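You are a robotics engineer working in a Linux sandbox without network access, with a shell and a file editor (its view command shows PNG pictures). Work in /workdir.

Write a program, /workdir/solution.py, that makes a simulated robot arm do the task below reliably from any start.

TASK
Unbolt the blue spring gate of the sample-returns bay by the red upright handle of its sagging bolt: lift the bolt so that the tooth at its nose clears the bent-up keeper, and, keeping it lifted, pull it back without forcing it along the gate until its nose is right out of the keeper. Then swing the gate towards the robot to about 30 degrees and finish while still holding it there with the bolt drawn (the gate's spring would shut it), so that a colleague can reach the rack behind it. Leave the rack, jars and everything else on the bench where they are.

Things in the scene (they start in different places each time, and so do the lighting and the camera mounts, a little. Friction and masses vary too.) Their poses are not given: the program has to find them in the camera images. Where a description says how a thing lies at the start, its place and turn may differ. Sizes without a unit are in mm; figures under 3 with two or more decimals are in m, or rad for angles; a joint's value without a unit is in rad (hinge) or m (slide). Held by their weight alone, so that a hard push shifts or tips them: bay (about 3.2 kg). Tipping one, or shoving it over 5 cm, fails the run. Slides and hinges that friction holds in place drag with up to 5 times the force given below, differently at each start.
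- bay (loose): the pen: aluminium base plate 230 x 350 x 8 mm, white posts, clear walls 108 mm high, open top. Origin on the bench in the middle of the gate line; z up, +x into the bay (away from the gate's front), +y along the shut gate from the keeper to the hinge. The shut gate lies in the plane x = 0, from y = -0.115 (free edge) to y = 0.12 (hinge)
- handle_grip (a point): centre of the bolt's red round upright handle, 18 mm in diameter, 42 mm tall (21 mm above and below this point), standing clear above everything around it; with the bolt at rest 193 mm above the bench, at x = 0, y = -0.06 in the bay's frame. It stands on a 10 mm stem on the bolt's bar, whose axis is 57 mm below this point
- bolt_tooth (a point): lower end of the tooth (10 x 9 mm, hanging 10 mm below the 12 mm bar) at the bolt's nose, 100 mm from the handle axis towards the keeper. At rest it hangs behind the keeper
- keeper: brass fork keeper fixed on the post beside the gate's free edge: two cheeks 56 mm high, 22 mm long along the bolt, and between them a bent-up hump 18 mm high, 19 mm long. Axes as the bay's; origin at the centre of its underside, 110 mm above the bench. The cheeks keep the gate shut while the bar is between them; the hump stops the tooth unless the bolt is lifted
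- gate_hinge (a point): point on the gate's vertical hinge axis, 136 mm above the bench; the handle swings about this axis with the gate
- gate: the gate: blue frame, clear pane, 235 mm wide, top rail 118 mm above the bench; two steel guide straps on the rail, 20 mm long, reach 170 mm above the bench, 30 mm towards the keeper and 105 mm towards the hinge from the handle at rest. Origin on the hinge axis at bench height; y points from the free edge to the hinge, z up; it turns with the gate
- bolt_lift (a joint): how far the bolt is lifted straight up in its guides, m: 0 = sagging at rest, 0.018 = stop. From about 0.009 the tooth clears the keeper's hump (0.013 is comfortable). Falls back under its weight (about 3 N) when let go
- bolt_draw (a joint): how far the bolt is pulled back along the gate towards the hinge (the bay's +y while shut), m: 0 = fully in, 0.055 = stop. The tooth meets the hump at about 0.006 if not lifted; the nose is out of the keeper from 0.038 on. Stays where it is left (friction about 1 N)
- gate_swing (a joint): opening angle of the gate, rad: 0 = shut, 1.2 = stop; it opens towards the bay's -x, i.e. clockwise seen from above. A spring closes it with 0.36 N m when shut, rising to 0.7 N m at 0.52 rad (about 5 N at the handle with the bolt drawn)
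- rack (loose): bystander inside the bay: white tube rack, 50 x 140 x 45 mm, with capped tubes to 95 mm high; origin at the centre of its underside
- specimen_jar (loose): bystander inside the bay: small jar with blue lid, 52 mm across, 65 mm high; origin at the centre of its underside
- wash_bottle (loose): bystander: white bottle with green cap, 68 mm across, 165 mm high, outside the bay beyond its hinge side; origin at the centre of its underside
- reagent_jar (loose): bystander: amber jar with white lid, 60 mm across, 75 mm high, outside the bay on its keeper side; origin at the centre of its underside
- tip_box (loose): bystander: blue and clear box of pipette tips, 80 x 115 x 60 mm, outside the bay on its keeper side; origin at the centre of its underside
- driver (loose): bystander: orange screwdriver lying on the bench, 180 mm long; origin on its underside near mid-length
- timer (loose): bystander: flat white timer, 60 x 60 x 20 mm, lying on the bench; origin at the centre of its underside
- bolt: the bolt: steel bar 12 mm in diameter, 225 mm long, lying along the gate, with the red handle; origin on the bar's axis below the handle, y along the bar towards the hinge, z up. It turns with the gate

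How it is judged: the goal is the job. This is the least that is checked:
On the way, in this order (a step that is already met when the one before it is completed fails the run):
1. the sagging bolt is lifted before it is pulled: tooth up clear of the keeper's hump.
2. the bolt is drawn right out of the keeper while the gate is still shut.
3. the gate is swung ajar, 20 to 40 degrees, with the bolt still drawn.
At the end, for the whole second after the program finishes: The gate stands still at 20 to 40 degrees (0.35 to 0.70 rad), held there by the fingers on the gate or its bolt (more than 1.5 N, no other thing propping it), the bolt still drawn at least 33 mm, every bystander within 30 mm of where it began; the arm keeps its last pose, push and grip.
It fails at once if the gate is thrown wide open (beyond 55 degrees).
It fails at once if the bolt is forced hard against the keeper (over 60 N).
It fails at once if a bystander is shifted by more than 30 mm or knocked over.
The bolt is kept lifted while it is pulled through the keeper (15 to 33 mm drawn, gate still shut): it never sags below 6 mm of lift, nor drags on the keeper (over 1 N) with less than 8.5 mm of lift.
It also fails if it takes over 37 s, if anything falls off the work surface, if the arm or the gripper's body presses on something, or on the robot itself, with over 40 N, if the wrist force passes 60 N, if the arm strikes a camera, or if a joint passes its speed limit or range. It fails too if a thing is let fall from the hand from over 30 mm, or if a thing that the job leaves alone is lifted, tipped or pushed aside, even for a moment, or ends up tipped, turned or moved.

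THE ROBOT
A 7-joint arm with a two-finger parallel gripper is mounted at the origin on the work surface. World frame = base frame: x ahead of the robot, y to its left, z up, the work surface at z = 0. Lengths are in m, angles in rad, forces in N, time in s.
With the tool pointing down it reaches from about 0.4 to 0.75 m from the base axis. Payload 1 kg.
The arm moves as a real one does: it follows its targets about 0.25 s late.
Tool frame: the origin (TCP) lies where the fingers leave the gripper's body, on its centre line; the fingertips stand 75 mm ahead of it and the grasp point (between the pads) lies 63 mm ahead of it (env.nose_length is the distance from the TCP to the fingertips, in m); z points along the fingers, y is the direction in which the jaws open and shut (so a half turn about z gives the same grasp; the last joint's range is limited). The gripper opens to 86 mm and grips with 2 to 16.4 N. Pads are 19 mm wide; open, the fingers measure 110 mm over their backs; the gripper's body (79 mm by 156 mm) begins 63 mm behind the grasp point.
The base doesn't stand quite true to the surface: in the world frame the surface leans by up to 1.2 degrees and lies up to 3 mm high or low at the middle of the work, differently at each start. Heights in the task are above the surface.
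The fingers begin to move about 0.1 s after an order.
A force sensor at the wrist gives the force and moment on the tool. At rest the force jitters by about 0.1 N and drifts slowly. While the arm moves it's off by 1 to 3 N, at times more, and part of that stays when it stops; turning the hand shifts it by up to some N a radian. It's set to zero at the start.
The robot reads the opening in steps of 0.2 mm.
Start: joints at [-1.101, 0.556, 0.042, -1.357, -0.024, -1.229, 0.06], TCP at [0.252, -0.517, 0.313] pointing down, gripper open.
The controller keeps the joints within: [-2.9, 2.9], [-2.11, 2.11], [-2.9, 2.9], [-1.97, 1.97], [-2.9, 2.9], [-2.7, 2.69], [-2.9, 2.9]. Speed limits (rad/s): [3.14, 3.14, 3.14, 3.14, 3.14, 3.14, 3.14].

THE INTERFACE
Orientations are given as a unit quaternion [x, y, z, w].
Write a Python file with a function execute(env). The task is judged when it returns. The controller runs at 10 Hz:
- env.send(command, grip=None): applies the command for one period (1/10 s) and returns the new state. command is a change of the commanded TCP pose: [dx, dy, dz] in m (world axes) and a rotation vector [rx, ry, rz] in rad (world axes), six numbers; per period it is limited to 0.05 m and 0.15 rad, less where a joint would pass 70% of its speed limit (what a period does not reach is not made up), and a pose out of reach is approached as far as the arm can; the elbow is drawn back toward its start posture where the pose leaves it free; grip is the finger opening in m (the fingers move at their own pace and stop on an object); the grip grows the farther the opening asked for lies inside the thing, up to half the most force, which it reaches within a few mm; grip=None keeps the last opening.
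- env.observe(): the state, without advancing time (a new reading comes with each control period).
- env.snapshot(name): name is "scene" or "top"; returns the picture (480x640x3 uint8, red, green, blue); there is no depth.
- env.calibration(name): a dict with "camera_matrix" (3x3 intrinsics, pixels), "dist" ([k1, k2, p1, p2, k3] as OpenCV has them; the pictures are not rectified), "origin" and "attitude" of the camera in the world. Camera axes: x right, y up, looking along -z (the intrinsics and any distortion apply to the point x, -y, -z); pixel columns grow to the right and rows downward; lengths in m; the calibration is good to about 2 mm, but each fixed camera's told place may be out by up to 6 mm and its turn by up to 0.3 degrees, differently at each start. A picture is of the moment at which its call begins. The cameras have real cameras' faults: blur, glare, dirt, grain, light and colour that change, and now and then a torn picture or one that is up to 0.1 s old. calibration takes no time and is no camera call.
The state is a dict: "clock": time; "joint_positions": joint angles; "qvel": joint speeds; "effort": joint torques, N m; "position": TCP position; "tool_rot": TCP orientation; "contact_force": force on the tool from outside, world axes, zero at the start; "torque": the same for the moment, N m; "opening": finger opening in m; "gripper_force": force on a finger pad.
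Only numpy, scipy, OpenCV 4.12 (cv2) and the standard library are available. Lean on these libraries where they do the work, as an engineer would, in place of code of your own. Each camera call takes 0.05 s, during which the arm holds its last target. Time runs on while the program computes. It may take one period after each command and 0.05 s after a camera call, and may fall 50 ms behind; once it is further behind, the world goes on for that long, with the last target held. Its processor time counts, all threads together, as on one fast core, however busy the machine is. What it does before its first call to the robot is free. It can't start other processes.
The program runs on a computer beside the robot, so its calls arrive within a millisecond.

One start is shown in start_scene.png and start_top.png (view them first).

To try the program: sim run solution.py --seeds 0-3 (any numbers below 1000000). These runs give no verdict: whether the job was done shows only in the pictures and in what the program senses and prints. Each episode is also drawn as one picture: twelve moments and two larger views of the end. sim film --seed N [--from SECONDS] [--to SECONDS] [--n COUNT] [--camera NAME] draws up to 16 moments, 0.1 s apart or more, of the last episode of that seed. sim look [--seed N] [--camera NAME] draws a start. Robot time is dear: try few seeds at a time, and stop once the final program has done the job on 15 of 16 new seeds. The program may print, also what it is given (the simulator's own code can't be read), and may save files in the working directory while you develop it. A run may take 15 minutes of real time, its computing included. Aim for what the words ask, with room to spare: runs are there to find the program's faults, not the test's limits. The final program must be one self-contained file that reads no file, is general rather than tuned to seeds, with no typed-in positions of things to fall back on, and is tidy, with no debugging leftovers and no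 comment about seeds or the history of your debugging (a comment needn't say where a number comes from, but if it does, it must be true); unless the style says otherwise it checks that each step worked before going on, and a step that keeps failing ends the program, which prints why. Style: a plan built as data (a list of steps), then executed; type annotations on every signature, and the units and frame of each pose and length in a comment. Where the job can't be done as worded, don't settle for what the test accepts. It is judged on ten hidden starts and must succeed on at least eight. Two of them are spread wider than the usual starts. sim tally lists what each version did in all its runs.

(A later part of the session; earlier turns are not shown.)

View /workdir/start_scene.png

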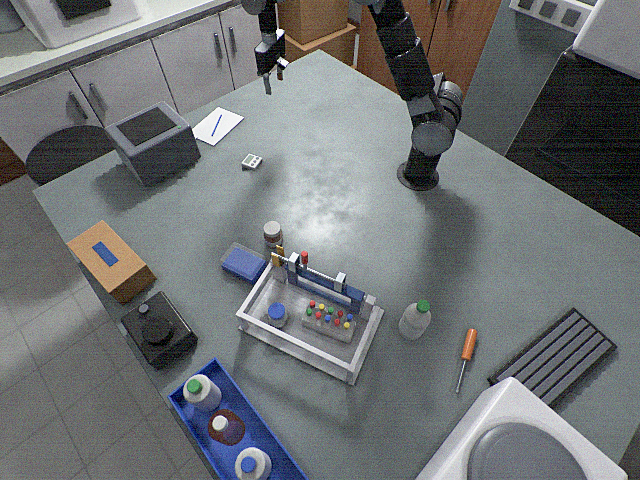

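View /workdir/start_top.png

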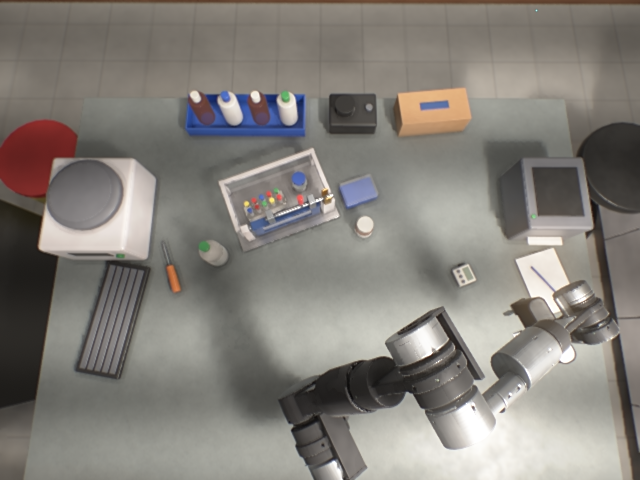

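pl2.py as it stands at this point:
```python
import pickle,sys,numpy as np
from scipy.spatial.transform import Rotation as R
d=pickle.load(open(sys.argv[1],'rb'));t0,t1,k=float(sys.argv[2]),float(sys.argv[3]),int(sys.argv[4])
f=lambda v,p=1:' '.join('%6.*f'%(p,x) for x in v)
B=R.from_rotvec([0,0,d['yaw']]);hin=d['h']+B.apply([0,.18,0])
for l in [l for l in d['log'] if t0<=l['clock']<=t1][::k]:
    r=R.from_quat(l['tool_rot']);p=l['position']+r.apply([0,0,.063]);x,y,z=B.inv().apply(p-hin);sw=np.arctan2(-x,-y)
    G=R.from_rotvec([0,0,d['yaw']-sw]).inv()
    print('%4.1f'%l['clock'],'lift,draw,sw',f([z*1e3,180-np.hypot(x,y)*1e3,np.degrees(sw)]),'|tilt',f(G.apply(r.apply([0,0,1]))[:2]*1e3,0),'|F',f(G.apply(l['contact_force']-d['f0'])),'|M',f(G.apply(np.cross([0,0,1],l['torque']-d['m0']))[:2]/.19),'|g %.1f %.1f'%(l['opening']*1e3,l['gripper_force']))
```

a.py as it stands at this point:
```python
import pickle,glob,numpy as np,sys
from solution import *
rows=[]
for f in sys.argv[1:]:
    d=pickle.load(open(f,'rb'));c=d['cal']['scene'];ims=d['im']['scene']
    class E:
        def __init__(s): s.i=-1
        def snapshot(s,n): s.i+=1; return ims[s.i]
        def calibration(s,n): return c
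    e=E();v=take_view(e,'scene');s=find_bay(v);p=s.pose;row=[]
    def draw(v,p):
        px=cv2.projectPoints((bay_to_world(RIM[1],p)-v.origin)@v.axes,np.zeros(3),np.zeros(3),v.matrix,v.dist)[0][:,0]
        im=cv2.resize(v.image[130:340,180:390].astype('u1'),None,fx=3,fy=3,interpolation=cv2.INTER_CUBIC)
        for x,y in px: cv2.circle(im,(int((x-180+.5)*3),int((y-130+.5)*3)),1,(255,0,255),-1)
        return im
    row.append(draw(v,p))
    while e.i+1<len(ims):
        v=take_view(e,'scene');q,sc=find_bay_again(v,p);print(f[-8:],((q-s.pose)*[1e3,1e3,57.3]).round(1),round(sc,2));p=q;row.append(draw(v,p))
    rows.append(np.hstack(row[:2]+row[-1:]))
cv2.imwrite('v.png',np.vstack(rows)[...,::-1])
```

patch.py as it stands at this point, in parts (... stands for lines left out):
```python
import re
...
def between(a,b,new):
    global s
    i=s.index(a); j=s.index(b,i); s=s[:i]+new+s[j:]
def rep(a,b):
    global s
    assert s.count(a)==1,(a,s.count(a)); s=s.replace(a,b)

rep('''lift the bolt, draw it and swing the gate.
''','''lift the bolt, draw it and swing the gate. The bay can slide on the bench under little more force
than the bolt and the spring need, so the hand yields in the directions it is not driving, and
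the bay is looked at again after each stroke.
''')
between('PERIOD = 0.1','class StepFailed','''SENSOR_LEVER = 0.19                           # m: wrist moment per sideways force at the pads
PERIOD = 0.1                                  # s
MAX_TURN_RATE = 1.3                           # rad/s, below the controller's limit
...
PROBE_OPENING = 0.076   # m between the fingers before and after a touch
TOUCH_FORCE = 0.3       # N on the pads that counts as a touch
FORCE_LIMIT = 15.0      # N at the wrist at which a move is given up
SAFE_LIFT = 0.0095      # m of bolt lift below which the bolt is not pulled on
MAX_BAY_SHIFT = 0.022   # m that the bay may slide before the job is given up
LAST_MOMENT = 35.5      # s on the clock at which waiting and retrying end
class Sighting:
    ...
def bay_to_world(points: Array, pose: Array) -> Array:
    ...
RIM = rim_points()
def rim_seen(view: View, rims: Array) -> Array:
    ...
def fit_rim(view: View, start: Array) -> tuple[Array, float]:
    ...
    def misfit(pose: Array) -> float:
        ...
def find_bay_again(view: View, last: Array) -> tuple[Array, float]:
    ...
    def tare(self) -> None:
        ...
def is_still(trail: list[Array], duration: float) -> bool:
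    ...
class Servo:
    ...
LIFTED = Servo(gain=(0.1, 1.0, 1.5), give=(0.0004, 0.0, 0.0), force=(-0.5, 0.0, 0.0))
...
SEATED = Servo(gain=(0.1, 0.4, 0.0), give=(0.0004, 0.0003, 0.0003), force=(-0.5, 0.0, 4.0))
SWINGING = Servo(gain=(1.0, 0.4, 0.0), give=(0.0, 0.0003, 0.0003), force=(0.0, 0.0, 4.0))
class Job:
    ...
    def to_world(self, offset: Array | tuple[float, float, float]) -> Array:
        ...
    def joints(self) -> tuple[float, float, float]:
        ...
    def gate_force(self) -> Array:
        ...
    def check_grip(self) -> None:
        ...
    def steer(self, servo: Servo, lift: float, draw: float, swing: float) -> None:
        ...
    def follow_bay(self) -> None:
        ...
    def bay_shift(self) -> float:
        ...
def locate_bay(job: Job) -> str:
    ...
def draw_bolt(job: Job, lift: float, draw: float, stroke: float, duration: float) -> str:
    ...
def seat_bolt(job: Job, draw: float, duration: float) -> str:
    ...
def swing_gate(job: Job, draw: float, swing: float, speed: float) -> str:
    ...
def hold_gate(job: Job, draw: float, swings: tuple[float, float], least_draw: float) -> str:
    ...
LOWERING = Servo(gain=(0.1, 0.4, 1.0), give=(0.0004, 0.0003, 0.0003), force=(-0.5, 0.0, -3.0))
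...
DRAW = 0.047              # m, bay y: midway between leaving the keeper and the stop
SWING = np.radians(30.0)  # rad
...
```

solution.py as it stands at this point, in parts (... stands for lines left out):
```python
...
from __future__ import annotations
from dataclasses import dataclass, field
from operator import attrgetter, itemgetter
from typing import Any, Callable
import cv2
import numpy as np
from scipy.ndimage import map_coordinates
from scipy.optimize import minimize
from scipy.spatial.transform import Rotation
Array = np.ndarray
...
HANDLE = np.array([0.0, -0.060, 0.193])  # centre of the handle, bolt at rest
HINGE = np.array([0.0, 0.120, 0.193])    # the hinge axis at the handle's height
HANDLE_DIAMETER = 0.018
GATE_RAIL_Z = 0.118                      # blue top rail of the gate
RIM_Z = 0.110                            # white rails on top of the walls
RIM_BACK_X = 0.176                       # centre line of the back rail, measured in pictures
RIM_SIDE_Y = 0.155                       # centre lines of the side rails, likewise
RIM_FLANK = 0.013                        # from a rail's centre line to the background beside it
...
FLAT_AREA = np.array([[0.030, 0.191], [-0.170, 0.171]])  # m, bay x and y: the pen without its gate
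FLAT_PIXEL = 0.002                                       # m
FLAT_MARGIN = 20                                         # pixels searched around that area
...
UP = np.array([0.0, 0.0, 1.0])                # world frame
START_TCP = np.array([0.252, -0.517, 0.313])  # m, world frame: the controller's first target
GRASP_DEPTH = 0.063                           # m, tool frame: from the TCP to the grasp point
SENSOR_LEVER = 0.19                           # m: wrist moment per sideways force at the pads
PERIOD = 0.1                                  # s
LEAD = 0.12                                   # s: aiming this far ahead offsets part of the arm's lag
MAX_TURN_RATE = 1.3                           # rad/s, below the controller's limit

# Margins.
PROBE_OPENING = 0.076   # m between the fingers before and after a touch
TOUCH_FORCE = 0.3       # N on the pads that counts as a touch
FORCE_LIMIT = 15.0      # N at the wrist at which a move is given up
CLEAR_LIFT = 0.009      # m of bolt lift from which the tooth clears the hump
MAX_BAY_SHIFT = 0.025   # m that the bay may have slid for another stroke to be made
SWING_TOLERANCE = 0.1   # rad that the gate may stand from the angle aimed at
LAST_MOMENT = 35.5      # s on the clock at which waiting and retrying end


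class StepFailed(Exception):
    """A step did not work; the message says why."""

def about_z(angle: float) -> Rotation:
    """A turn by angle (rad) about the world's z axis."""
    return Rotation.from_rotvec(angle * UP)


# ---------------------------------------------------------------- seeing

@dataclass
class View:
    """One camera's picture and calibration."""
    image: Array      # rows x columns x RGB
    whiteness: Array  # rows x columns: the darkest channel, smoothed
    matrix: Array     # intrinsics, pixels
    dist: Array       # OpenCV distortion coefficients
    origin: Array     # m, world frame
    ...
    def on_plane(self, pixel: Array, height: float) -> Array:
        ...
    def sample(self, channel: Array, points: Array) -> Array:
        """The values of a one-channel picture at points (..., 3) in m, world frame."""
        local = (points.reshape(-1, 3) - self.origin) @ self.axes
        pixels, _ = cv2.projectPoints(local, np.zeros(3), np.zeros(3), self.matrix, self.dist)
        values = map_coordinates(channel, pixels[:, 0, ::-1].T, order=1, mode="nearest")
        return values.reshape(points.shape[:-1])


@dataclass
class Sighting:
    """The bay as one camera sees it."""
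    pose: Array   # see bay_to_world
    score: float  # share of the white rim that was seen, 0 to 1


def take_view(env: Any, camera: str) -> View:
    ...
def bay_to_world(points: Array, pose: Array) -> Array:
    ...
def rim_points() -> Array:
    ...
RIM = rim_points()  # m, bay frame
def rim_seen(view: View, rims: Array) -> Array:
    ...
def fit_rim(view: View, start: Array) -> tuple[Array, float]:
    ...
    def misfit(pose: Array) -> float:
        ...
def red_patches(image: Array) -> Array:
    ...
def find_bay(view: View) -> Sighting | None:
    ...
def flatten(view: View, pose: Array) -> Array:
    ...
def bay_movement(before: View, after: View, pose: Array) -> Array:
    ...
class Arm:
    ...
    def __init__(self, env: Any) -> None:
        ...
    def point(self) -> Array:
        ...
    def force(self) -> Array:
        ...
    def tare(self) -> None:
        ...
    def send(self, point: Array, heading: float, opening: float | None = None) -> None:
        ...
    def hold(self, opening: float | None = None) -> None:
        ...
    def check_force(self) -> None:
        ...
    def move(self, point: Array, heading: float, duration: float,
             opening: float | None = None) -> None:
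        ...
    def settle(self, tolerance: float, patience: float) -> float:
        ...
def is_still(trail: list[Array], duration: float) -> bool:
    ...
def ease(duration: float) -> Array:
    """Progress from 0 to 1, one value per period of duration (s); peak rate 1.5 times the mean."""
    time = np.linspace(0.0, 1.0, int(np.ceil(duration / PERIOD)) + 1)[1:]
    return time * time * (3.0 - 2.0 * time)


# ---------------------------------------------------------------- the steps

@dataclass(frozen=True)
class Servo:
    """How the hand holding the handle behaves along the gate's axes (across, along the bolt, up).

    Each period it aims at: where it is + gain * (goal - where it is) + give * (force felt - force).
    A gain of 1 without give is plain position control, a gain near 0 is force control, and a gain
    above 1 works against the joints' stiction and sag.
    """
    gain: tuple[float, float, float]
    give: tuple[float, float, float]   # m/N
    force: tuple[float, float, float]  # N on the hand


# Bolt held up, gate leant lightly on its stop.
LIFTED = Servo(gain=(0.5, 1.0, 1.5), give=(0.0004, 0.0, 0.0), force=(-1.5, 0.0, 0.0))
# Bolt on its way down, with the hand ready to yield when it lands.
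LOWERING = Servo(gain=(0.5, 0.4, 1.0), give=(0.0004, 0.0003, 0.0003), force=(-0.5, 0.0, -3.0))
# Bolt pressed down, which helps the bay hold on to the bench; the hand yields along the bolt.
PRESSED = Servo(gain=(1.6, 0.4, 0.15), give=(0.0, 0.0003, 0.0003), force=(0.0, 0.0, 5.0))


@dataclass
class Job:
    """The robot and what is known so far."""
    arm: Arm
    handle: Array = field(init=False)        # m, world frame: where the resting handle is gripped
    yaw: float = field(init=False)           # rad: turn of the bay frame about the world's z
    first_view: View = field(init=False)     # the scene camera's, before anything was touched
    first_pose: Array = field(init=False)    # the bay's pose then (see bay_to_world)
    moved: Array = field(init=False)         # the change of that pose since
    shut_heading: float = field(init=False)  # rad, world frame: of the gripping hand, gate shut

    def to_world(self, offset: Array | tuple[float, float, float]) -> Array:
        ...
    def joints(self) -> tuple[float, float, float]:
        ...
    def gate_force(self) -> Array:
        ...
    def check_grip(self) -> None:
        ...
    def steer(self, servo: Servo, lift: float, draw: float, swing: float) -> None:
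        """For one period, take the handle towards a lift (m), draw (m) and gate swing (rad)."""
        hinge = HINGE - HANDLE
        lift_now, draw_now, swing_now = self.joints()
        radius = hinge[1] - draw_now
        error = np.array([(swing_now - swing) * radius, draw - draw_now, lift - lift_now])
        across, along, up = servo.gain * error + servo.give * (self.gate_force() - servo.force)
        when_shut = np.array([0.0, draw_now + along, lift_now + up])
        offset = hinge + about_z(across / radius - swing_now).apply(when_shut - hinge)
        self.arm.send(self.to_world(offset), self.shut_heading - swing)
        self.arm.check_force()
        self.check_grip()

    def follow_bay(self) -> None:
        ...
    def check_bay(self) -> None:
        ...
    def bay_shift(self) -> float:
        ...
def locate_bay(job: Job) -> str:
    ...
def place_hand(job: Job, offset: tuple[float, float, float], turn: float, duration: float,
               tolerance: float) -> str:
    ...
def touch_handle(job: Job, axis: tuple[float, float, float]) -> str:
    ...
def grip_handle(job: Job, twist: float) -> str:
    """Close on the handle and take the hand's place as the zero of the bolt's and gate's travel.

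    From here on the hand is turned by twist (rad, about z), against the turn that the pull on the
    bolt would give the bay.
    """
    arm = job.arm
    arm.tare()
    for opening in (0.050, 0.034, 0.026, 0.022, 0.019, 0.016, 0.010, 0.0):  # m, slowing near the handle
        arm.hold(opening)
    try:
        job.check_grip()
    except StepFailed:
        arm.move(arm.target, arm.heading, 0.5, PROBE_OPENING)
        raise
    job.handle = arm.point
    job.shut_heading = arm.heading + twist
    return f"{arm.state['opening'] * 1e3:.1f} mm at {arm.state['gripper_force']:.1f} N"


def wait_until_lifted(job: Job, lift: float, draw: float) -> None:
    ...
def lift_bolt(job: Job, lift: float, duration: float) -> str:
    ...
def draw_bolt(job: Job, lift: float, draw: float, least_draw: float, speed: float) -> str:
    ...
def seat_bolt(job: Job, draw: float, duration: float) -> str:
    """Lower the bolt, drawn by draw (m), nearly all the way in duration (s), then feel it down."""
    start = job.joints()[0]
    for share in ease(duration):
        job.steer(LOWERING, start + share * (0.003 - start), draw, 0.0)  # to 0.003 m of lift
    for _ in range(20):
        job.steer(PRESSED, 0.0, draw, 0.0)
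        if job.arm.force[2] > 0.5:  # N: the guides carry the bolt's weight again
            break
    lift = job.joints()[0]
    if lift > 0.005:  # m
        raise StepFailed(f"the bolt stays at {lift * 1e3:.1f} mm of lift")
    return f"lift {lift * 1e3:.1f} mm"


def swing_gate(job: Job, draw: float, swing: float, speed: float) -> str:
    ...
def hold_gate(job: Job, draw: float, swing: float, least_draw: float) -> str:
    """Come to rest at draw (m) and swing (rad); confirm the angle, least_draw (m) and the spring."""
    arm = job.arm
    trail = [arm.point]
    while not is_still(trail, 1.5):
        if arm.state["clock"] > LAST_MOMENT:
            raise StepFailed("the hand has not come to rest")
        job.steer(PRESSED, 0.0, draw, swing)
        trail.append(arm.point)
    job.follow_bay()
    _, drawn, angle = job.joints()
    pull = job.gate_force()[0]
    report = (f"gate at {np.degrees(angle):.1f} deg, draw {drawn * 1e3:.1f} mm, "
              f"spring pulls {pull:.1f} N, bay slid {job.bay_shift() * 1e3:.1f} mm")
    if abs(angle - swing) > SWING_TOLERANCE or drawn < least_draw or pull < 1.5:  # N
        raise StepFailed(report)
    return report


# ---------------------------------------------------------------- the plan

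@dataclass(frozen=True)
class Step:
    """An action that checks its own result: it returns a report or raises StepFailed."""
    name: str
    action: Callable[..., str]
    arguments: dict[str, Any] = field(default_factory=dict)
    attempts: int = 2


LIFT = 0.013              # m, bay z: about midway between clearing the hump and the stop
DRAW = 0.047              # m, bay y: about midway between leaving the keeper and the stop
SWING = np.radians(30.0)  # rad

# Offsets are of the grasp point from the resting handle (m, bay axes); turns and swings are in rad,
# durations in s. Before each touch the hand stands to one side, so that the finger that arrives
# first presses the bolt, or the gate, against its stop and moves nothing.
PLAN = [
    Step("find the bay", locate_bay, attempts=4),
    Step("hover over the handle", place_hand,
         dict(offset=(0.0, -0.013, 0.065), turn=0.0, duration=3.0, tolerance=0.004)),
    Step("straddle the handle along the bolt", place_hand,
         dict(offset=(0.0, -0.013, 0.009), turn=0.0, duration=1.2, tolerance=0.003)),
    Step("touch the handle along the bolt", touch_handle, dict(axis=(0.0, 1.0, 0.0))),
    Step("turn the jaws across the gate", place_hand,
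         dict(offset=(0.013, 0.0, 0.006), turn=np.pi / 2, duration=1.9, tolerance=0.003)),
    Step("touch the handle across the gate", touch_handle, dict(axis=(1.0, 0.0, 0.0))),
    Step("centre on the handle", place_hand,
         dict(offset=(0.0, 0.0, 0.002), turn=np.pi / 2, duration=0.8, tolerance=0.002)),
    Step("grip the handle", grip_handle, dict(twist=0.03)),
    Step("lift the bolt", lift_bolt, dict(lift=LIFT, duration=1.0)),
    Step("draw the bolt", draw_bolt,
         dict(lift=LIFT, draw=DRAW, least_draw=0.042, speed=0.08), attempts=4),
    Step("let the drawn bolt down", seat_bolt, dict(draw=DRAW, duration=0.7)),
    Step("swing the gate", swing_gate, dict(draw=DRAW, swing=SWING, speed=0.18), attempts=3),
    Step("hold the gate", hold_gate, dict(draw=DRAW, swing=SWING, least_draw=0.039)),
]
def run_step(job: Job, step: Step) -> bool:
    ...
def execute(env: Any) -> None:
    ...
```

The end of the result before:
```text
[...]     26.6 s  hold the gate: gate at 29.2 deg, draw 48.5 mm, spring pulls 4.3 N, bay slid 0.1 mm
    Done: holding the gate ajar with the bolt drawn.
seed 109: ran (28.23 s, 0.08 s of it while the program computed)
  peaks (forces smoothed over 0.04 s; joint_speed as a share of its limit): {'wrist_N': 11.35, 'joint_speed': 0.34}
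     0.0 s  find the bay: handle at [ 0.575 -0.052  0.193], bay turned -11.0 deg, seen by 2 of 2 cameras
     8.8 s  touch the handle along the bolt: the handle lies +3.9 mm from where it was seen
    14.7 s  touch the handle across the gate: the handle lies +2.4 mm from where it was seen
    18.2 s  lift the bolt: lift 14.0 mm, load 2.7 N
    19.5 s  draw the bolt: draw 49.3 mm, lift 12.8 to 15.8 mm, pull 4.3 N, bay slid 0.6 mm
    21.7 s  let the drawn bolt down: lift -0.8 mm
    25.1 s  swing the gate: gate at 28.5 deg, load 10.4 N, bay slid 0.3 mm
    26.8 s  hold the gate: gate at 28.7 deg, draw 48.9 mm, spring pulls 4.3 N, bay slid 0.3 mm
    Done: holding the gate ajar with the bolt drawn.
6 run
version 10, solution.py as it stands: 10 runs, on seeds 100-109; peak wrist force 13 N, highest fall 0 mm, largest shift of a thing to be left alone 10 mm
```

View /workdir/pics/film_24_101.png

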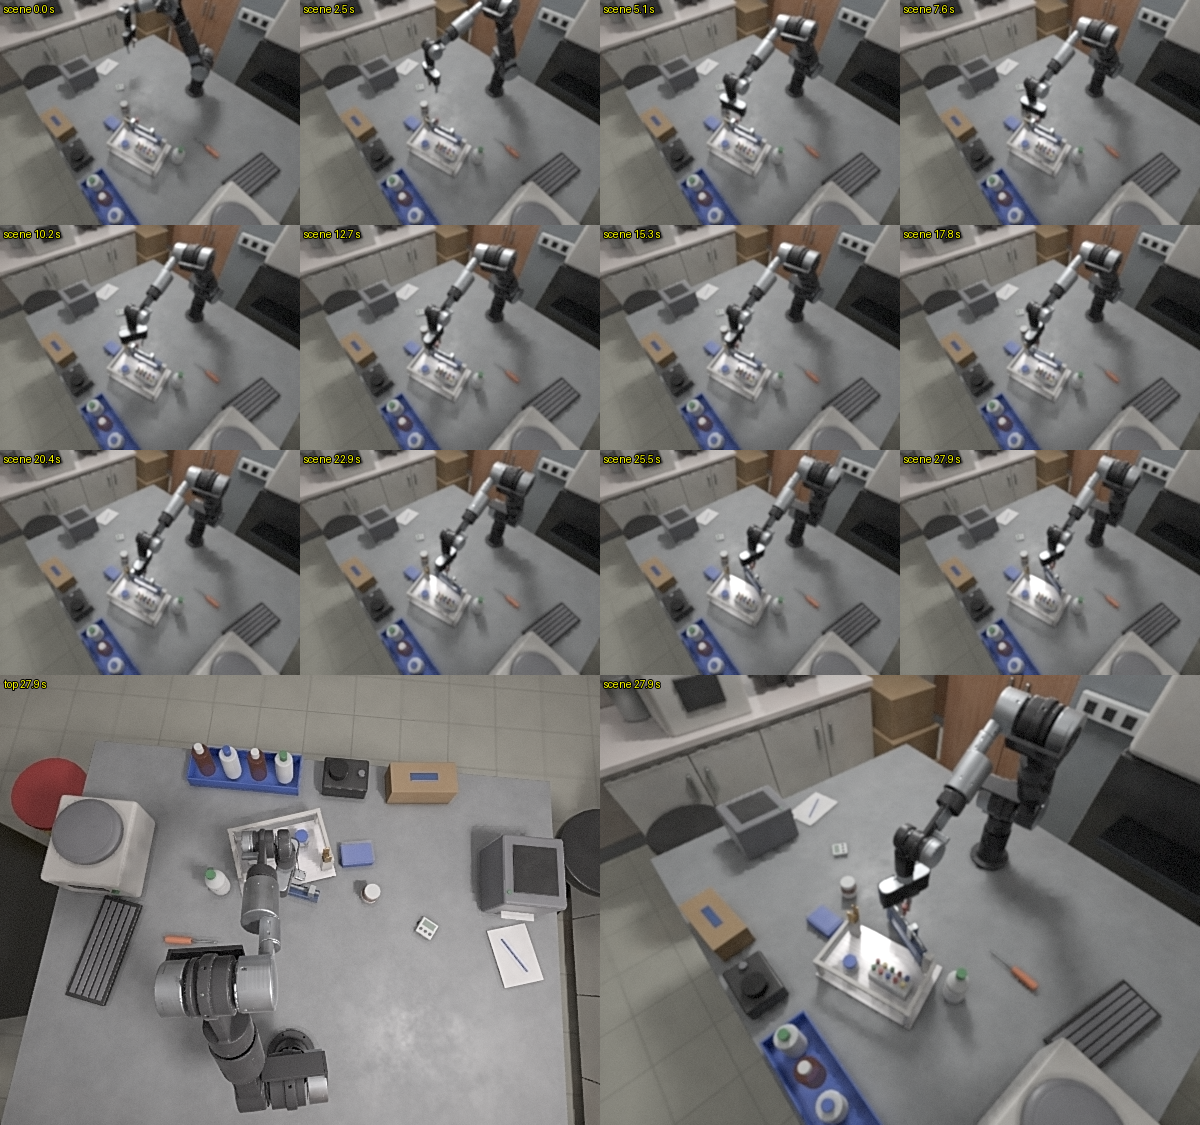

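```bash
cd /workdir; cat solution.py devtail.py > dev.py; sim run dev.py --seeds 105 | tail -9;  python3 pl2.py $(ls data/g_* | tail -1) 18.5 37 2; python3 a.py 2>/dev/null; cat > b.py <<'E'
import pickle,glob,numpy as np,sys
from scipy.spatial.transform import Rotation as R
np.set_printoptions(suppress=True,linewidth=220)
d=pickle.load(open(sys.argv[1],'rb'))
t=np.array([0.252,-0.517,0.313])
for i,l in enumerate(d['log']):
    t=t+l['c'][:3]
    if l['clock']>float(sys.argv[2]) and i%4==0: print('%.1f'%l['clock'],((l['position']-t)*1e3).round(1),l['effort'].round(1),(l['contact_force']-d['f0']).round(1),(l['torque']-d['m0'])[2].round(2))
E
python3 b.py $(ls data/g_* | tail -1) 15
```

```text
    17.5 s  lift the bolt: lift 13.9 mm, load 3.0 N
    18.8 s  draw the bolt: draw 44.8 mm, lift 13.1 to 15.4 mm, pull 5.3 N, bay slid 0.1 mm
    21.6 s  let the drawn bolt down: lift -0.1 mm
    25.0 s  swing the gate: gate at 26.0 deg, load 8.4 N, bay slid 8.2 mm
    27.6 s  hold the gate: gate at 27.6 deg, draw 52.7 mm, spring pulls 5.3 N, bay slid 12.1 mm
    after: max rate 0.03346448573517513 [2.54322325e-04 5.42806347e-02 4.83825669e-01] [ 5.10811863 -2.61638307  0.85703095]
    1799222973267
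seed 105 drawn, picture: /workdir/pics/film_31_105.png
1 run
18.6 lift,draw,sw   13.9   34.8   -2.4 |tilt      2     -4 |F   -0.6   -5.4   -2.6 |M   -0.9   -4.2 |g 17.6 8.2
18.8 lift,draw,sw   13.1   35.6   -2.4 |tilt      1     -4 |F   -0.4   -5.2   -1.9 |M   -0.8   -4.3 |g 17.6 8.2
19.1 lift,draw,sw   13.2   37.2   -2.4 |tilt      0     -0 |F   -0.5   -5.0   -2.9 |M   -0.5   -4.4 |g 17.6 8.2
19.3 lift,draw,sw   12.6   37.6   -2.4 |tilt     -0      1 |F   -0.5   -4.9   -2.5 |M   -1.2   -4.5 |g 17.6 8.2
19.5 lift,draw,sw    9.2   38.2   -2.4 |tilt     -2      2 |F   -3.1   -6.0   -2.7 |M   -2.4   -4.3 |g 17.6 8.2
19.7 lift,draw,sw    6.0   39.4   -2.4 |tilt     -1      3 |F   -2.4   -4.9   -2.2 |M   -2.0   -4.4 |g 17.6 8.2
19.9 lift,draw,sw    4.9   39.9   -2.4 |tilt     -2      3 |F   -2.3   -4.7   -2.7 |M   -2.3   -4.4 |g 17.6 8.2
20.1 lift,draw,sw    3.7   40.4   -2.4 |tilt     -2      3 |F   -2.7   -4.6   -2.5 |M   -2.6   -4.5 |g 17.6 8.2
20.3 lift,draw,sw    2.7   40.7   -2.4 |tilt     -3      3 |F   -2.8   -5.3   -2.6 |M   -2.6   -4.6 |g 17.6 8.2
20.5 lift,draw,sw    1.9   40.9   -2.4 |tilt     -3      3 |F   -2.9   -4.6   -2.5 |M   -2.5   -4.6 |g 17.6 8.2
20.7 lift,draw,sw    1.0   41.1   -2.4 |tilt     -3      3 |F   -2.8   -5.1   -2.9 |M   -2.7   -4.5 |g 17.6 8.2
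20.9 lift,draw,sw    0.2   41.3   -2.4 |tilt     -3      3 |F   -2.9   -5.0   -2.7 |M   -2.7   -4.5 |g 17.6 8.2
21.1 lift,draw,sw   -0.1   41.3   -2.4 |tilt     -3      3 |F   -3.3   -5.1   -0.7 |M   -3.3   -4.5 |g 17.6 8.2
21.3 lift,draw,sw   -0.1   41.3   -2.4 |tilt     -2      3 |F   -3.5   -5.1   -0.2 |M   -3.5   -4.5 |g 17.6 8.2
21.5 lift,draw,sw   -0.1   41.4   -2.4 |tilt     -2      3 |F   -3.3   -5.1   -0.5 |M   -3.1   -4.5 |g 17.6 8.2
21.7 lift,draw,sw   -0.1   41.4   -2.4 |tilt     -2      3 |F   -3.1   -5.1   -0.8 |M   -2.9   -4.5 |g 17.6 8.2
21.9 lift,draw,sw   -0.1   41.4   -2.4 |tilt     -1      3 |F   -2.7   -5.2   -0.1 |M   -2.8   -4.5 |g 17.6 8.2
22.1 lift,draw,sw   -0.1   41.4   -2.4 |tilt      3      2 |F   -1.6   -5.0    5.4 |M   -1.9   -4.3 |g 17.6 8.2
22.3 lift,draw,sw   -0.2   41.8   -2.2 |tilt     11      2 |F    3.4   -5.4    2.7 |M    2.6   -4.5 |g 17.9 8.3
22.5 lift,draw,sw   -0.1   42.2    0.4 |tilt     11      3 |F    4.3   -4.2    1.3 |M    3.3   -4.4 |g 17.9 8.2
22.7 lift,draw,sw   -0.1   42.7    2.8 |tilt     13      4 |F    4.4   -4.6    2.9 |M    3.7   -4.2 |g 17.9 8.3
22.9 lift,draw,sw   -0.1   43.2    5.3 |tilt     13      4 |F    3.8   -4.6    2.1 |M    4.1   -4.2 |g 17.9 8.3
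23.1 lift,draw,sw   -0.0   43.5    8.1 |tilt     13      3 |F    4.9   -4.4    0.9 |M    4.4   -4.7 |g 17.9 8.2
23.3 lift,draw,sw    0.0   43.5   11.0 |tilt     13      3 |F    5.2   -6.8    2.9 |M    4.8   -4.7 |g 17.9 8.2
23.5 lift,draw,sw    0.1   44.6   13.9 |tilt     12      5 |F    5.7   -5.4    1.0 |M    4.8   -3.9 |g 17.9 8.2
23.7 lift,draw,sw    0.1   46.1   16.7 |tilt     12      6 |F    4.9   -4.2    1.8 |M    5.0   -3.4 |g 17.9 8.2
23.9 lift,draw,sw    0.1   46.8   19.0 |tilt     11      5 |F    5.1   -4.7    2.3 |M    5.0   -3.8 |g 17.9 8.2
24.1 lift,draw,sw    0.2   48.2   21.3 |tilt     10      6 |F    4.8   -3.6    1.6 |M    4.8   -3.2 |g 17.9 8.2
24.3 lift,draw,sw    0.2   48.8   22.9 |tilt     10      6 |F    5.3   -3.9    1.6 |M    4.7   -3.6 |g 17.9 8.2
24.5 lift,draw,sw    0.2   49.6   24.1 |tilt      9      6 |F    5.0   -3.6    2.2 |M    4.5   -3.3 |g 17.9 8.2
24.7 lift,draw,sw    0.2   49.8   24.6 |tilt      8      5 |F    3.9   -3.7    3.0 |M    4.3   -3.7 |g 17.9 8.2
24.9 lift,draw,sw    0.2   49.9   24.6 |tilt      8      6 |F    4.0   -3.5    2.5 |M    4.1   -3.5 |g 17.9 8.2
25.3 lift,draw,sw    0.2   49.9   24.7 |tilt      8      6 |F    3.4   -3.6    1.2 |M    4.3   -3.4 |g 17.9 8.2
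25.5 lift,draw,sw    0.3   50.1   26.8 |tilt      9      7 |F    4.5   -3.5    0.1 |M    5.4   -3.1 |g 17.9 8.2
25.7 lift,draw,sw    0.2   51.5   27.6 |tilt      9      9 |F    5.0   -2.7    1.6 |M    5.3   -2.3 |g 17.9 8.2
25.9 lift,draw,sw    0.2   51.5   27.6 |tilt     10      8 |F    5.6   -4.0    2.0 |M    5.8   -3.2 |g 17.9 8.2
26.1 lift,draw,sw    0.2   52.2   27.8 |tilt      9      8 |F    5.2   -3.5    2.8 |M    5.4   -3.0 |g 17.9 8.2
26.3 lift,draw,sw    0.2   52.7   27.7 |tilt     10      8 |F    5.2   -3.8    3.3 |M    5.4   -2.8 |g 17.9 8.2
26.5 lift,draw,sw    0.2   52.7   27.7 |tilt      9      7 |F    5.3   -3.7    3.8 |M    5.4   -3.0 |g 17.9 8.2
26.7 lift,draw,sw    0.2   52.7   27.7 |tilt      9      7 |F    5.1   -3.8    4.4 |M    5.4   -3.2 |g 17.9 8.2
26.9 lift,draw,sw    0.2   52.7   27.6 |tilt      9      6 |F    5.1   -3.7    4.9 |M    5.3   -3.3 |g 17.9 8.2
27.1 lift,draw,sw    0.2   52.7   27.6 |tilt      9      6 |F    5.4   -3.7    3.0 |M    5.5   -3.4 |g 17.9 8.2
27.3 lift,draw,sw    0.2   52.7   27.6 |tilt      9      6 |F    5.2   -3.9    2.9 |M    5.5   -3.6 |g 17.9 8.2
27.5 lift,draw,sw    0.2   52.7   27.6 |tilt      9      6 |F    4.9   -4.1    2.9 |M    5.3   -3.7 |g 17.9 8.2
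27.8 lift,draw,sw    0.2   52.7   27.6 |tilt      8      6 |F    4.9   -4.2    2.4 |M    5.2   -3.8 |g 17.9 8.2
28.0 lift,draw,sw    0.2   52.7   27.6 |tilt      8      6 |F    4.8   -4.3    2.1 |M    5.3   -3.9 |g 17.9 8.2
28.2 lift,draw,sw    0.2   52.7   27.5 |tilt      8      6 |F    4.8   -4.5    1.8 |M    5.2   -4.0 |g 17.9 8.2
28.4 lift,draw,sw    0.3   52.7   27.5 |tilt      8      6 |F    4.7   -4.5    1.5 |M    5.1   -4.2 |g 17.9 8.2
28.6 lift,draw,sw    0.2   54.2   27.7 |tilt      8      8 |F    4.5   -2.8    1.4 |M    4.9   -2.7 |g 17.9 8.2
28.8 lift,draw,sw    0.3   54.3   27.7 |tilt      8      8 |F    4.8   -3.2    0.9 |M    5.1   -2.6 |g 17.9 8.2
15.3 [-1.8 -0.1  0.9] [  3.8 -21.5  -5.5  12.    0.4   0.4  -0.2] [-0.2 -0.  -0. ] 0.0
15.7 [-0.5 -0.   0.8] [  3.8 -17.3  -5.5  11.8   0.5  -0.1  -0.2] [-0.2 -0.2 -0.1] 0.01
16.1 [-0.3 -0.   0.4] [  3.7 -17.2  -5.6  11.9   0.4  -0.8  -0.2] [-0.5 -0.5  0.3] 0.02
16.5 [-0.8 -0.  -4.2] [  1.7 -22.8  -3.5  12.3  -0.1  -1.   -0.4] [ 0.8 -0.4 -2.9] -0.13
16.9 [-0.8 -0.1 -7.5] [  3.8 -40.3  -5.1  12.4   0.4  -1.   -0.4] [ 0.9 -0.6 -3. ] -0.12
17.3 [-0.5 -0.1  0.9] [  4.  -39.3  -5.5  12.8   0.3  -0.6  -0.4] [ 0.2 -0.7 -3. ] -0.15
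17.7 [-0.8  0.   1.4] [  4.1 -32.4  -5.5  12.7   0.3   0.5  -0.4] [ 0.5 -0.7 -3. ] -0.13
18.1 [ -1.9 -33.7   2.7] [ 10.1 -19.3  -1.7  13.2   0.8   0.6   0.2] [ 0.5 -7.1 -3.1] -0.07
18.5 [-0.7 -4.3  2.7] [  4.6 -18.1   4.2  13.3   0.1  -0.2   0.1] [-0.3 -4.8 -2. ] -0.06
19.0 [0.1 2.  0.3] [  6.2 -19.2   4.   13.5   1.4  -0.3  -0.3] [-0.6 -4.6 -3.1] -0.08
19.4 [0.4 1.5 5.8] [  5.9 -19.   -0.7   7.4   1.3   1.7  -0.3] [-2.2 -5.6 -2.4] -0.1
19.8 [0.  2.2 2.4] [  6.3 -19.   -3.9   8.    1.3   1.6  -0.3] [-2.4 -4.4 -2.7] -0.08
20.2 [0.1 2.3 2.3] [  6.2 -19.1  -3.3   7.4   1.3   1.8  -0.2] [-3.1 -4.9 -2.2] -0.06
20.6 [0.1 2.5 2.1] [  6.2 -19.2  -3.3   7.8   1.3   1.8  -0.2] [-2.8 -5.  -2.8] -0.06
21.0 [0.1 2.6 2.1] [  6.2 -18.9  -3.3   7.7   1.3   1.9  -0.3] [-3.2 -5.  -1.7] -0.06
21.4 [0.1 2.6 1.6] [  6.1 -18.2  -3.2   7.8   1.3   1.9  -0.3] [-3.6 -4.9 -0.4] -0.06
21.8 [1.6 2.5 1.7] [  6.3 -19.   -3.3   7.4   1.4   1.9  -0.2] [-3.2 -5.  -0.9] -0.05
22.2 [10.9  1.7 -0.2] [  6.4 -36.3  -3.2   3.8   1.9   1.1   0.3] [ 0.3 -5.1  7.1] 0.04
22.6 [13.8  0.7  1.1] [  7.  -36.9  -3.2   3.7   1.9   0.    0.1] [ 3.5 -5.3  1.5] -0.09
23.0 [15.  -0.8  0.9] [  7.3 -36.4  -3.    3.5   2.1  -0.1   0.1] [ 3.3 -5.5  2.2] -0.15
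23.4 [14.5 -2.1  0.6] [  7.8 -35.5  -2.5   3.6   2.2  -0.    0.1] [ 3.2 -7.3  2.8] -0.15
23.8 [12.  -1.8  1. ] [  7.2 -34.8  -2.9   3.6   2.1  -0.    0.1] [ 3.  -6.5  2.4] -0.14
24.2 [ 9.3 -0.3  1.1] [  6.7 -34.2  -3.2   3.8   2.    0.1   0.2] [ 2.9 -5.3  2.5] -0.07
24.6 [6.  2.1 0.9] [  6.4 -33.8  -3.2   3.9   2.    0.3   0.3] [ 2.1 -5.4  2.6] 0.0
25.0 [5.2 2.7 0.8] [  1.3 -34.2   1.4   4.7   1.1  -0.1   0.3] [ 1.7 -5.   1.9] 0.02
25.6 [5.3 0.8 1.5] [  5.9 -33.6   4.7   4.   -0.   -0.1   0.1] [ 2.4 -4.3  0.6] -0.13
26.0 [3.9 1.4 0.9] [ -1.3 -28.5   5.2   8.1   0.1  -1.    0.1] [ 2.3 -6.7  2.3] -0.17
26.4 [3.9 1.7 0.5] [ -0.9 -29.9   4.8   8.9   0.   -1.3   0.1] [ 2.5 -5.9  3.5] -0.15
26.8 [4.1 1.8 0.2] [ -0.8 -33.    5.    8.7   0.1  -1.3   0.2] [ 2.4 -6.2  4.6] -0.13
27.2 [4.3 1.8 0.6] [ -0.7 -33.3   5.    7.9   0.1  -1.3   0.1] [ 2.4 -6.1  2.7] -0.12
27.6 [4.5 1.8 0.6] [ -0.8 -33.2   5.1   6.7   0.1  -0.7   0.1] [ 1.9 -6.   2.8] -0.13
28.1 [4.6 1.7 0.7] [ -0.7 -33.7   5.1   6.    0.1  -0.6   0.2] [ 1.8 -6.2  1.9] -0.09
28.5 [4.9 2.1 0.7] [ -0.8 -34.1   4.8   5.4  -0.   -0.5   0.1] [ 2.5 -5.6  1. ] -0.11
```

```bash
cd /workdir; cp solution.py v10.py; cat > patch7.py <<'E'
exec(open('patch.py').read().split("rep('''lift the bolt")[0])
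between('    Each period it aims at','@dataclass\nclass Job','''    Each period it aims at where it is, plus a step of gain * (goal - where it is) + give * (force
    felt - force wanted). A gain of 1 without give is plain position control, a gain near 0 is force
    control, and a gain above 1 works against the joints' stiction. A share of each step is kept as
    a lasting trim, because the loaded arm comes to rest some millimetres off its target.
    """
    gain: tuple[float, float, float]
    give: tuple[float, float, float]   # m/N
    force: tuple[float, float, float]  # N on the hand
    keep: tuple[float, float, float]   # the share kept as trim


# Bolt held up, gate leant lightly on its stop.
LIFTED = Servo(gain=(0.5, 1.0, 1.5), give=(4e-4, 0.0, 0.0), force=(-1.5, 0.0, 0.0), keep=(0.0, 0.0, 0.0))
# Bolt on its way down, then landing; from here on the hand yields along the bolt.
LOWERING = Servo(gain=(0.5, 0.2, 1.0), give=(4e-4, 4e-4, 3e-4), force=(-0.5, 0.0, -3.0), keep=(0.0, 0.2, 0.0))
LANDING = Servo(gain=(0.5, 0.2, 0.15), give=(4e-4, 4e-4, 3e-4), force=(-0.5, 0.0, 6.0), keep=(0.0, 0.2, 0.0))
# Bolt pressed down, which helps the bay hold on to the bench.
PRESSED = Servo(gain=(1.6, 0.2, 0.15), give=(0.0, 4e-4, 3e-4), force=(0.0, 0.0, 5.0), keep=(0.0, 0.2, 0.2))


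''')
rep('''gripping hand, gate shut
''','''gripping hand, gate shut
    trim: Array = field(init=False)          # m, gate axes: see Servo
''')
rep('''        across, along, up = servo.gain * error + servo.give * (self.gate_force() - servo.force)
''','''        step = servo.gain * error + servo.give * (self.gate_force() - servo.force)
        self.trim = np.clip(self.trim + servo.keep * step, -MAX_TRIM, MAX_TRIM)
        across, along, up = step + self.trim
''')
rep('''    job.shut_heading = arm.heading + twist
''','''    job.shut_heading = arm.heading + twist
    job.trim = np.zeros(3)
''')
rep('''SWING_TOLERANCE = 0.1 ''','''MAX_TRIM = 0.005        # m that the servo may add to the arm's target for good
SWING_TOLERANCE = 0.1 ''')
rep('''        job.steer(PRESSED, 0.0, draw, 0.0)
''','''        job.steer(LANDING, 0.0, draw, 0.0)
''')
rep("least_draw=0.039","least_draw=0.038")
open('solution.py','w').write(s)
E
python3 patch7.py; cat solution.py devtail.py > dev.py; for s in 105 10 107; do sim run dev.py --seeds $s | grep -e peaks -e 'draw the' -e let.the -e swing -e hold -e after; python3 pl2.py $(ls data/g_* | tail -1) 19 37 3; done; sim tally | tail -2
```

```text
  peaks (forces smoothed over 0.04 s; joint_speed as a share of its limit): {'wrist_N': 11.52, 'joint_speed': 0.35}
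    18.8 s  draw the bolt: draw 44.8 mm, lift 13.1 to 15.4 mm, pull 5.3 N, bay slid 0.1 mm
    20.7 s  let the drawn bolt down: lift -0.1 mm
    24.1 s  swing the gate: gate at 27.6 deg, load 10.9 N, bay slid 0.2 mm
    26.2 s  hold the gate: gate at 27.9 deg, draw 46.5 mm, spring pulls 4.0 N, bay slid 0.2 mm
    after: max rate 0.0008145128611064534 [1.54845998e-04 4.65250660e-02 4.86654494e-01] [ 4.04554975 -0.18636403  4.84022086]
19.0 lift,draw,sw   13.1   46.2    0.0 |tilt      0     -1 |F   -0.4   -4.6   -3.1 |M   -0.5   -4.4 |g 17.6 8.2
19.3 lift,draw,sw   12.8   46.7    0.0 |tilt      0      1 |F   -0.7   -5.0   -2.4 |M   -1.4   -4.5 |g 17.6 8.2
19.6 lift,draw,sw    7.5   47.4    0.0 |tilt     -1      3 |F   -2.4   -5.7   -2.4 |M   -2.0   -4.4 |g 17.6 8.2
19.9 lift,draw,sw    4.6   47.5    0.0 |tilt      1      5 |F   -1.7   -2.1   -2.9 |M   -1.9   -2.0 |g 17.6 8.2
20.2 lift,draw,sw    2.0   47.4    0.1 |tilt      2      7 |F   -0.7    1.7   -2.2 |M   -1.1    2.0 |g 17.6 8.2
20.5 lift,draw,sw   -0.1   47.4    0.1 |tilt      1      6 |F   -0.6    4.4   -1.3 |M   -0.7    4.1 |g 17.6 8.2
20.8 lift,draw,sw   -0.1   46.6    0.1 |tilt      2      1 |F   -1.6    4.1    3.6 |M   -2.0    4.5 |g 17.6 8.2
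21.1 lift,draw,sw   -0.2   46.6    0.1 |tilt      4     -1 |F   -0.2    4.0    5.0 |M   -0.9    4.4 |g 17.6 8.2
21.4 lift,draw,sw   -0.3   46.5    0.7 |tilt     12     -5 |F    3.4    4.5    8.4 |M    2.4    4.0 |g 17.9 8.2
21.7 lift,draw,sw   -0.1   46.5    4.8 |tilt     11     -6 |F    4.1    3.1    3.1 |M    3.2    3.3 |g 17.9 8.2
22.0 lift,draw,sw   -0.1   46.4    8.3 |tilt     14     -7 |F    4.6    2.3    5.1 |M    3.3    2.7 |g 17.9 8.3
22.3 lift,draw,sw   -0.0   46.4   12.7 |tilt     14     -7 |F    4.2    1.0    4.3 |M    3.7    2.0 |g 17.9 8.3
22.6 lift,draw,sw    0.0   46.4   16.9 |tilt     15     -8 |F    4.3    1.1    3.9 |M    4.0    1.4 |g 17.9 8.3
22.9 lift,draw,sw    0.1   46.4   20.9 |tilt     16     -8 |F    3.4    0.7    4.2 |M    4.0    0.9 |g 17.9 8.3
23.2 lift,draw,sw    0.1   46.4   24.3 |tilt     17     -8 |F    4.5    0.7    4.3 |M    3.9    0.4 |g 17.9 8.3
23.5 lift,draw,sw    0.2   46.4   26.6 |tilt     17     -8 |F    4.5   -0.5    4.1 |M    3.9    0.2 |g 17.9 8.3
23.8 lift,draw,sw    0.1   46.5   27.6 |tilt     17     -8 |F    3.7   -0.5    5.0 |M    3.8    0.2 |g 17.9 8.2
24.1 lift,draw,sw    0.1   46.5   27.6 |tilt     17     -8 |F    3.5   -0.3    4.6 |M    3.9    0.2 |g 17.9 8.2
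24.6 lift,draw,sw    0.1   46.5   27.6 |tilt     17     -7 |F    4.0    0.1    3.6 |M    3.9    0.5 |g 17.9 8.2
24.9 lift,draw,sw    0.1   46.5   27.9 |tilt     15     -7 |F    4.0   -0.6    4.9 |M    4.1   -0.6 |g 17.9 8.2
25.2 lift,draw,sw    0.1   46.5   27.9 |tilt     15     -7 |F    3.5   -0.4    4.6 |M    3.9   -0.3 |g 17.9 8.2
25.5 lift,draw,sw    0.1   46.5   27.9 |tilt     15     -7 |F    3.5   -0.4    4.8 |M    4.0   -0.1 |g 17.9 8.2
25.8 lift,draw,sw    0.1   46.5   27.9 |tilt     15     -7 |F    3.6   -0.4    4.8 |M    4.1   -0.2 |g 17.9 8.2
26.1 lift,draw,sw    0.1   46.5   27.9 |tilt     15     -7 |F    3.5   -0.3    5.0 |M    4.0   -0.3 |g 17.9 8.2
26.5 lift,draw,sw    0.1   46.5   27.9 |tilt     15     -7 |F    3.6   -0.4    4.9 |M    4.0   -0.3 |g 17.9 8.2
26.8 lift,draw,sw    0.1   46.5   27.9 |tilt     15     -7 |F    3.5   -0.4    4.9 |M    4.0   -0.3 |g 17.9 8.2
27.1 lift,draw,sw    0.1   46.5   27.9 |tilt     15     -7 |F    3.6   -0.4    4.9 |M    4.0   -0.3 |g 17.9 8.2
27.4 lift,draw,sw    0.2   46.5   27.9 |tilt     15     -7 |F    3.6   -0.4    4.8 |M    4.0   -0.2 |g 17.9 8.2
  peaks (forces smoothed over 0.04 s; joint_speed as a share of its limit): {'wrist_N': 11.14, 'joint_speed': 0.35}
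    draw the bolt: attempt 1 failed: draw 37.4 mm, lift 12.7 to 16.1 mm, pull 5.2 N, bay slid 9.9 mm
    20.5 s  draw the bolt: draw 47.0 mm, lift 13.3 to 13.4 mm, pull 5.0 N, bay slid 10.4 mm
    22.3 s  let the drawn bolt down: lift 0.1 mm
    25.7 s  swing the gate: gate at 29.4 deg, load 10.8 N, bay slid 9.9 mm
    27.4 s  hold the gate: gate at 29.7 deg, draw 48.2 mm, spring pulls 4.8 N, bay slid 9.9 mm
    after: max rate 0.0018172019184425903 [0.00086924 0.04818989 0.51794028] [ 4.88444094 -0.21643373  4.89983381]
19.0 lift,draw,sw   15.2   26.7   -0.5 |tilt      3     -5 |F   -0.6   -3.8   -3.2 |M   -0.6   -4.5 |g 17.9 8.2
19.3 lift,draw,sw   12.7   37.4   -0.4 |tilt      1     -1 |F   -0.6   -3.2   -2.8 |M   -0.2   -3.4 |g 17.9 8.2
19.8 lift,draw,sw   13.4   37.4   -0.4 |tilt     -0     -1 |F   -0.6   -3.8   -2.9 |M   -0.4   -3.8 |g 17.9 8.2
20.1 lift,draw,sw   13.4   38.1   -0.4 |tilt      0     -1 |F   -0.5   -5.2   -3.6 |M    0.2   -5.0 |g 17.9 8.2
20.4 lift,draw,sw   13.3   47.4   -0.4 |tilt      1      1 |F    0.2   -3.8   -2.5 |M    0.1   -3.7 |g 17.9 8.2
20.8 lift,draw,sw   13.2   47.5   -0.4 |tilt      0      2 |F    0.3   -3.7   -2.5 |M    0.4   -3.6 |g 17.9 8.2
21.1 lift,draw,sw   11.7   47.4   -0.5 |tilt      1      3 |F   -1.9   -1.8   -1.6 |M   -1.4   -2.0 |g 17.9 8.2
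21.4 lift,draw,sw    5.6   47.4   -0.4 |tilt      2      4 |F   -0.2    0.4   -2.6 |M   -0.1   -0.1 |g 17.9 8.2
21.7 lift,draw,sw    3.2   47.4   -0.3 |tilt      2      3 |F    1.2    1.4   -2.9 |M    0.9    0.9 |g 17.9 8.2
22.0 lift,draw,sw    0.8   47.4   -0.3 |tilt      1      3 |F    1.4    1.6   -2.9 |M    1.2    1.6 |g 17.9 8.2
22.3 lift,draw,sw    0.1   47.4   -0.3 |tilt      1      1 |F    0.1    2.1    1.8 |M   -0.1    1.9 |g 17.9 8.2
22.6 lift,draw,sw    0.0   47.4   -0.3 |tilt      3      0 |F    0.1    2.4    5.1 |M    0.2    2.4 |g 17.9 8.2
22.9 lift,draw,sw   -0.1   47.4   -0.2 |tilt     10     -4 |F    3.3    3.0    9.5 |M    3.0    2.7 |g 17.9 8.2
23.2 lift,draw,sw    0.0   47.4    3.6 |tilt      8     -5 |F    3.7    2.0    6.2 |M    3.5    2.3 |g 17.9 8.2
23.5 lift,draw,sw    0.2   47.5    7.2 |tilt     10     -5 |F    3.6    2.6    6.5 |M    3.8    2.0 |g 17.9 8.2
23.8 lift,draw,sw    0.3   47.6   11.5 |tilt     11     -6 |F    3.9    1.7    4.5 |M    4.1    1.8 |g 17.9 8.2
24.1 lift,draw,sw    0.4   47.7   15.9 |tilt     12     -6 |F    4.6    2.0    5.9 |M    4.3    1.6 |g 17.9 8.2
24.4 lift,draw,sw    0.6   47.8   20.1 |tilt     12     -6 |F    4.7    1.1    5.0 |M    4.6    1.3 |g 17.9 8.2
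24.7 lift,draw,sw    0.7   48.0   23.8 |tilt     13     -7 |F    5.1    1.3    5.2 |M    4.5    1.0 |g 17.9 8.2
25.0 lift,draw,sw    0.7   48.1   26.6 |tilt     13     -7 |F    4.4    0.5    5.0 |M    4.4    0.7 |g 17.9 8.2
25.3 lift,draw,sw    0.8   48.2   28.6 |tilt     10     -7 |F    5.5   -0.0    4.5 |M    4.7    0.1 |g 17.9 8.2
25.6 lift,draw,sw    0.9   48.2   29.2 |tilt      8     -5 |F    4.8    0.9    3.0 |M    4.5    0.6 |g 17.9 8.2
26.1 lift,draw,sw    0.9   48.2   29.6 |tilt      5     -5 |F    4.3   -1.9    4.9 |M    4.6   -1.6 |g 17.9 8.1
26.4 lift,draw,sw    0.9   48.2   29.6 |tilt      4     -3 |F    5.0   -1.3    3.8 |M    4.9   -1.0 |g 17.9 8.1
26.7 lift,draw,sw    0.9   48.2   29.7 |tilt      4     -3 |F    5.0   -0.6    4.3 |M    5.0   -0.6 |g 17.9 8.1
27.0 lift,draw,sw    0.9   48.2   29.7 |tilt      3     -3 |F    4.8   -0.7    4.5 |M    5.1   -0.3 |g 17.9 8.1
27.3 lift,draw,sw    0.9   48.2   29.7 |tilt      4     -2 |F    4.7   -0.6    4.7 |M    4.8   -0.3 |g 17.9 8.1
27.7 lift,draw,sw    0.9   48.2   29.7 |tilt      4     -2 |F    4.7   -0.5    4.9 |M    4.9   -0.1 |g 17.9 8.1
28.0 lift,draw,sw    0.9   48.2   29.7 |tilt      4     -2 |F    4.7   -0.4    5.0 |M    4.9   -0.1 |g 17.9 8.1
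28.3 lift,draw,sw    0.9   48.2   29.7 |tilt      4     -2 |F    4.8   -0.4    4.9 |M    4.9   -0.1 |g 17.9 8.1
28.6 lift,draw,sw    0.9   48.2   29.7 |tilt      4     -2 |F    4.7   -0.3    4.9 |M    4.9   -0.2 |g 17.9 8.1
  peaks (forces smoothed over 0.04 s; joint_speed as a share of its limit): {'wrist_N': 11.12, 'joint_speed': 0.34}
    18.6 s  draw the bolt: draw 48.1 mm, lift 12.9 to 15.6 mm, pull 2.2 N, bay slid 0.2 mm
    20.7 s  let the drawn bolt down: lift -1.0 mm
    24.1 s  swing the gate: gate at 28.9 deg, load 10.5 N, bay slid 0.1 mm
    25.9 s  hold the gate: gate at 29.5 deg, draw 48.3 mm, spring pulls 5.3 N, bay slid 0.1 mm
    after: max rate 0.0026081937947086686 [-0.00109679  0.04832136  0.51531376] [5.25946747 0.51806878 3.95719188]
19.0 lift,draw,sw   13.2   48.2   -0.2 |tilt      0      1 |F   -0.1   -1.4   -1.7 |M    0.3   -1.0 |g 17.6 8.2
19.3 lift,draw,sw    9.0   48.4   -0.2 |tilt     -0      3 |F   -1.3   -0.5   -1.1 |M   -1.8   -0.7 |g 17.6 8.2
19.6 lift,draw,sw    4.9   48.3   -0.2 |tilt      2      3 |F   -1.0    0.8   -1.9 |M   -0.7    1.3 |g 17.6 8.2
19.9 lift,draw,sw    2.7   48.3   -0.2 |tilt      2      2 |F    0.2    1.1   -1.6 |M    0.2    1.7 |g 17.6 8.2
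20.2 lift,draw,sw    0.7   48.2   -0.2 |tilt      1      1 |F    0.5    1.0   -1.1 |M    0.5    1.7 |g 17.6 8.2
20.5 lift,draw,sw   -1.0   48.0   -0.1 |tilt      0     -0 |F    0.5    1.3   -1.5 |M    0.6    1.6 |g 17.6 8.2
20.8 lift,draw,sw   -1.0   47.8   -0.2 |tilt      1     -1 |F   -0.7    1.1    3.0 |M   -0.7    1.7 |g 17.6 8.2
21.1 lift,draw,sw   -1.1   47.8   -0.1 |tilt      4     -1 |F    0.4    1.0    7.1 |M    0.3    1.6 |g 17.6 8.2
21.4 lift,draw,sw   -1.1   47.8    1.3 |tilt      8     -2 |F    2.6    1.4    7.5 |M    2.9    1.3 |g 17.6 8.2
21.7 lift,draw,sw   -1.1   47.8    5.0 |tilt      8     -2 |F    3.8    0.4    4.3 |M    3.7    1.2 |g 17.6 8.2
22.0 lift,draw,sw   -1.1   47.9    8.7 |tilt      9     -2 |F    3.6    0.4    5.1 |M    3.8    1.2 |g 17.9 8.2
22.3 lift,draw,sw   -1.1   48.0   13.2 |tilt     10     -2 |F    5.3   -0.7    4.2 |M    4.3    1.0 |g 17.9 8.2
22.6 lift,draw,sw   -1.1   48.0   17.6 |tilt     10     -2 |F    5.1    0.3    3.8 |M    4.5    1.0 |g 17.9 8.2
22.9 lift,draw,sw   -1.1   48.1   21.6 |tilt     11     -2 |F    5.5    0.7    4.4 |M    4.5    0.8 |g 17.9 8.2
23.2 lift,draw,sw   -1.1   48.2   25.1 |tilt     11     -2 |F    5.6    1.2    3.7 |M    4.5    0.6 |g 17.9 8.2
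23.5 lift,draw,sw   -1.1   48.2   27.5 |tilt     11     -3 |F    5.0    0.4    4.0 |M    4.2    0.7 |g 17.9 8.2
23.8 lift,draw,sw   -1.1   48.2   28.5 |tilt     10     -3 |F    4.3    0.1    4.4 |M    3.9    0.9 |g 17.6 8.2
24.1 lift,draw,sw   -1.1   48.3   28.9 |tilt     10     -2 |F    5.2    1.1    3.5 |M    4.5    1.0 |g 17.6 8.2
24.6 lift,draw,sw   -1.1   48.3   29.5 |tilt      6     -1 |F    5.4   -0.8    2.9 |M    4.8   -0.3 |g 17.6 8.2
24.9 lift,draw,sw   -1.1   48.3   29.4 |tilt      5     -1 |F    5.5   -0.4    2.9 |M    5.3   -0.2 |g 17.6 8.2
25.2 lift,draw,sw   -1.1   48.3   29.5 |tilt      5     -0 |F    5.4   -0.0    3.3 |M    5.2    0.2 |g 17.6 8.2
25.5 lift,draw,sw   -1.1   48.3   29.5 |tilt      5     -0 |F    5.4    0.1    3.8 |M    5.2    0.2 |g 17.6 8.2
25.8 lift,draw,sw   -1.1   48.3   29.5 |tilt      5     -0 |F    5.5    0.1    3.6 |M    5.2    0.3 |g 17.6 8.2
26.2 lift,draw,sw   -1.1   48.3   29.5 |tilt      4     -0 |F    5.6    0.3    3.8 |M    5.4    0.5 |g 17.6 8.2
26.5 lift,draw,sw   -1.1   48.3   29.5 |tilt      4     -0 |F    5.6    0.4    3.8 |M    5.4    0.5 |g 17.6 8.2
26.8 lift,draw,sw   -1.1   48.3   29.5 |tilt      4     -0 |F    5.7    0.4    3.9 |M    5.4    0.5 |g 17.6 8.2
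27.1 lift,draw,sw   -1.1   48.3   29.5 |tilt      4     -0 |F    5.4    0.4    4.0 |M    5.3    0.5 |g 17.6 8.2
version 12, dev.py: 3 runs, on seeds 10,105,107; peak wrist force 12 N, highest fall 0 mm, largest shift of a thing to be left alone 9 mm
The program as it stands hasn't run.
```

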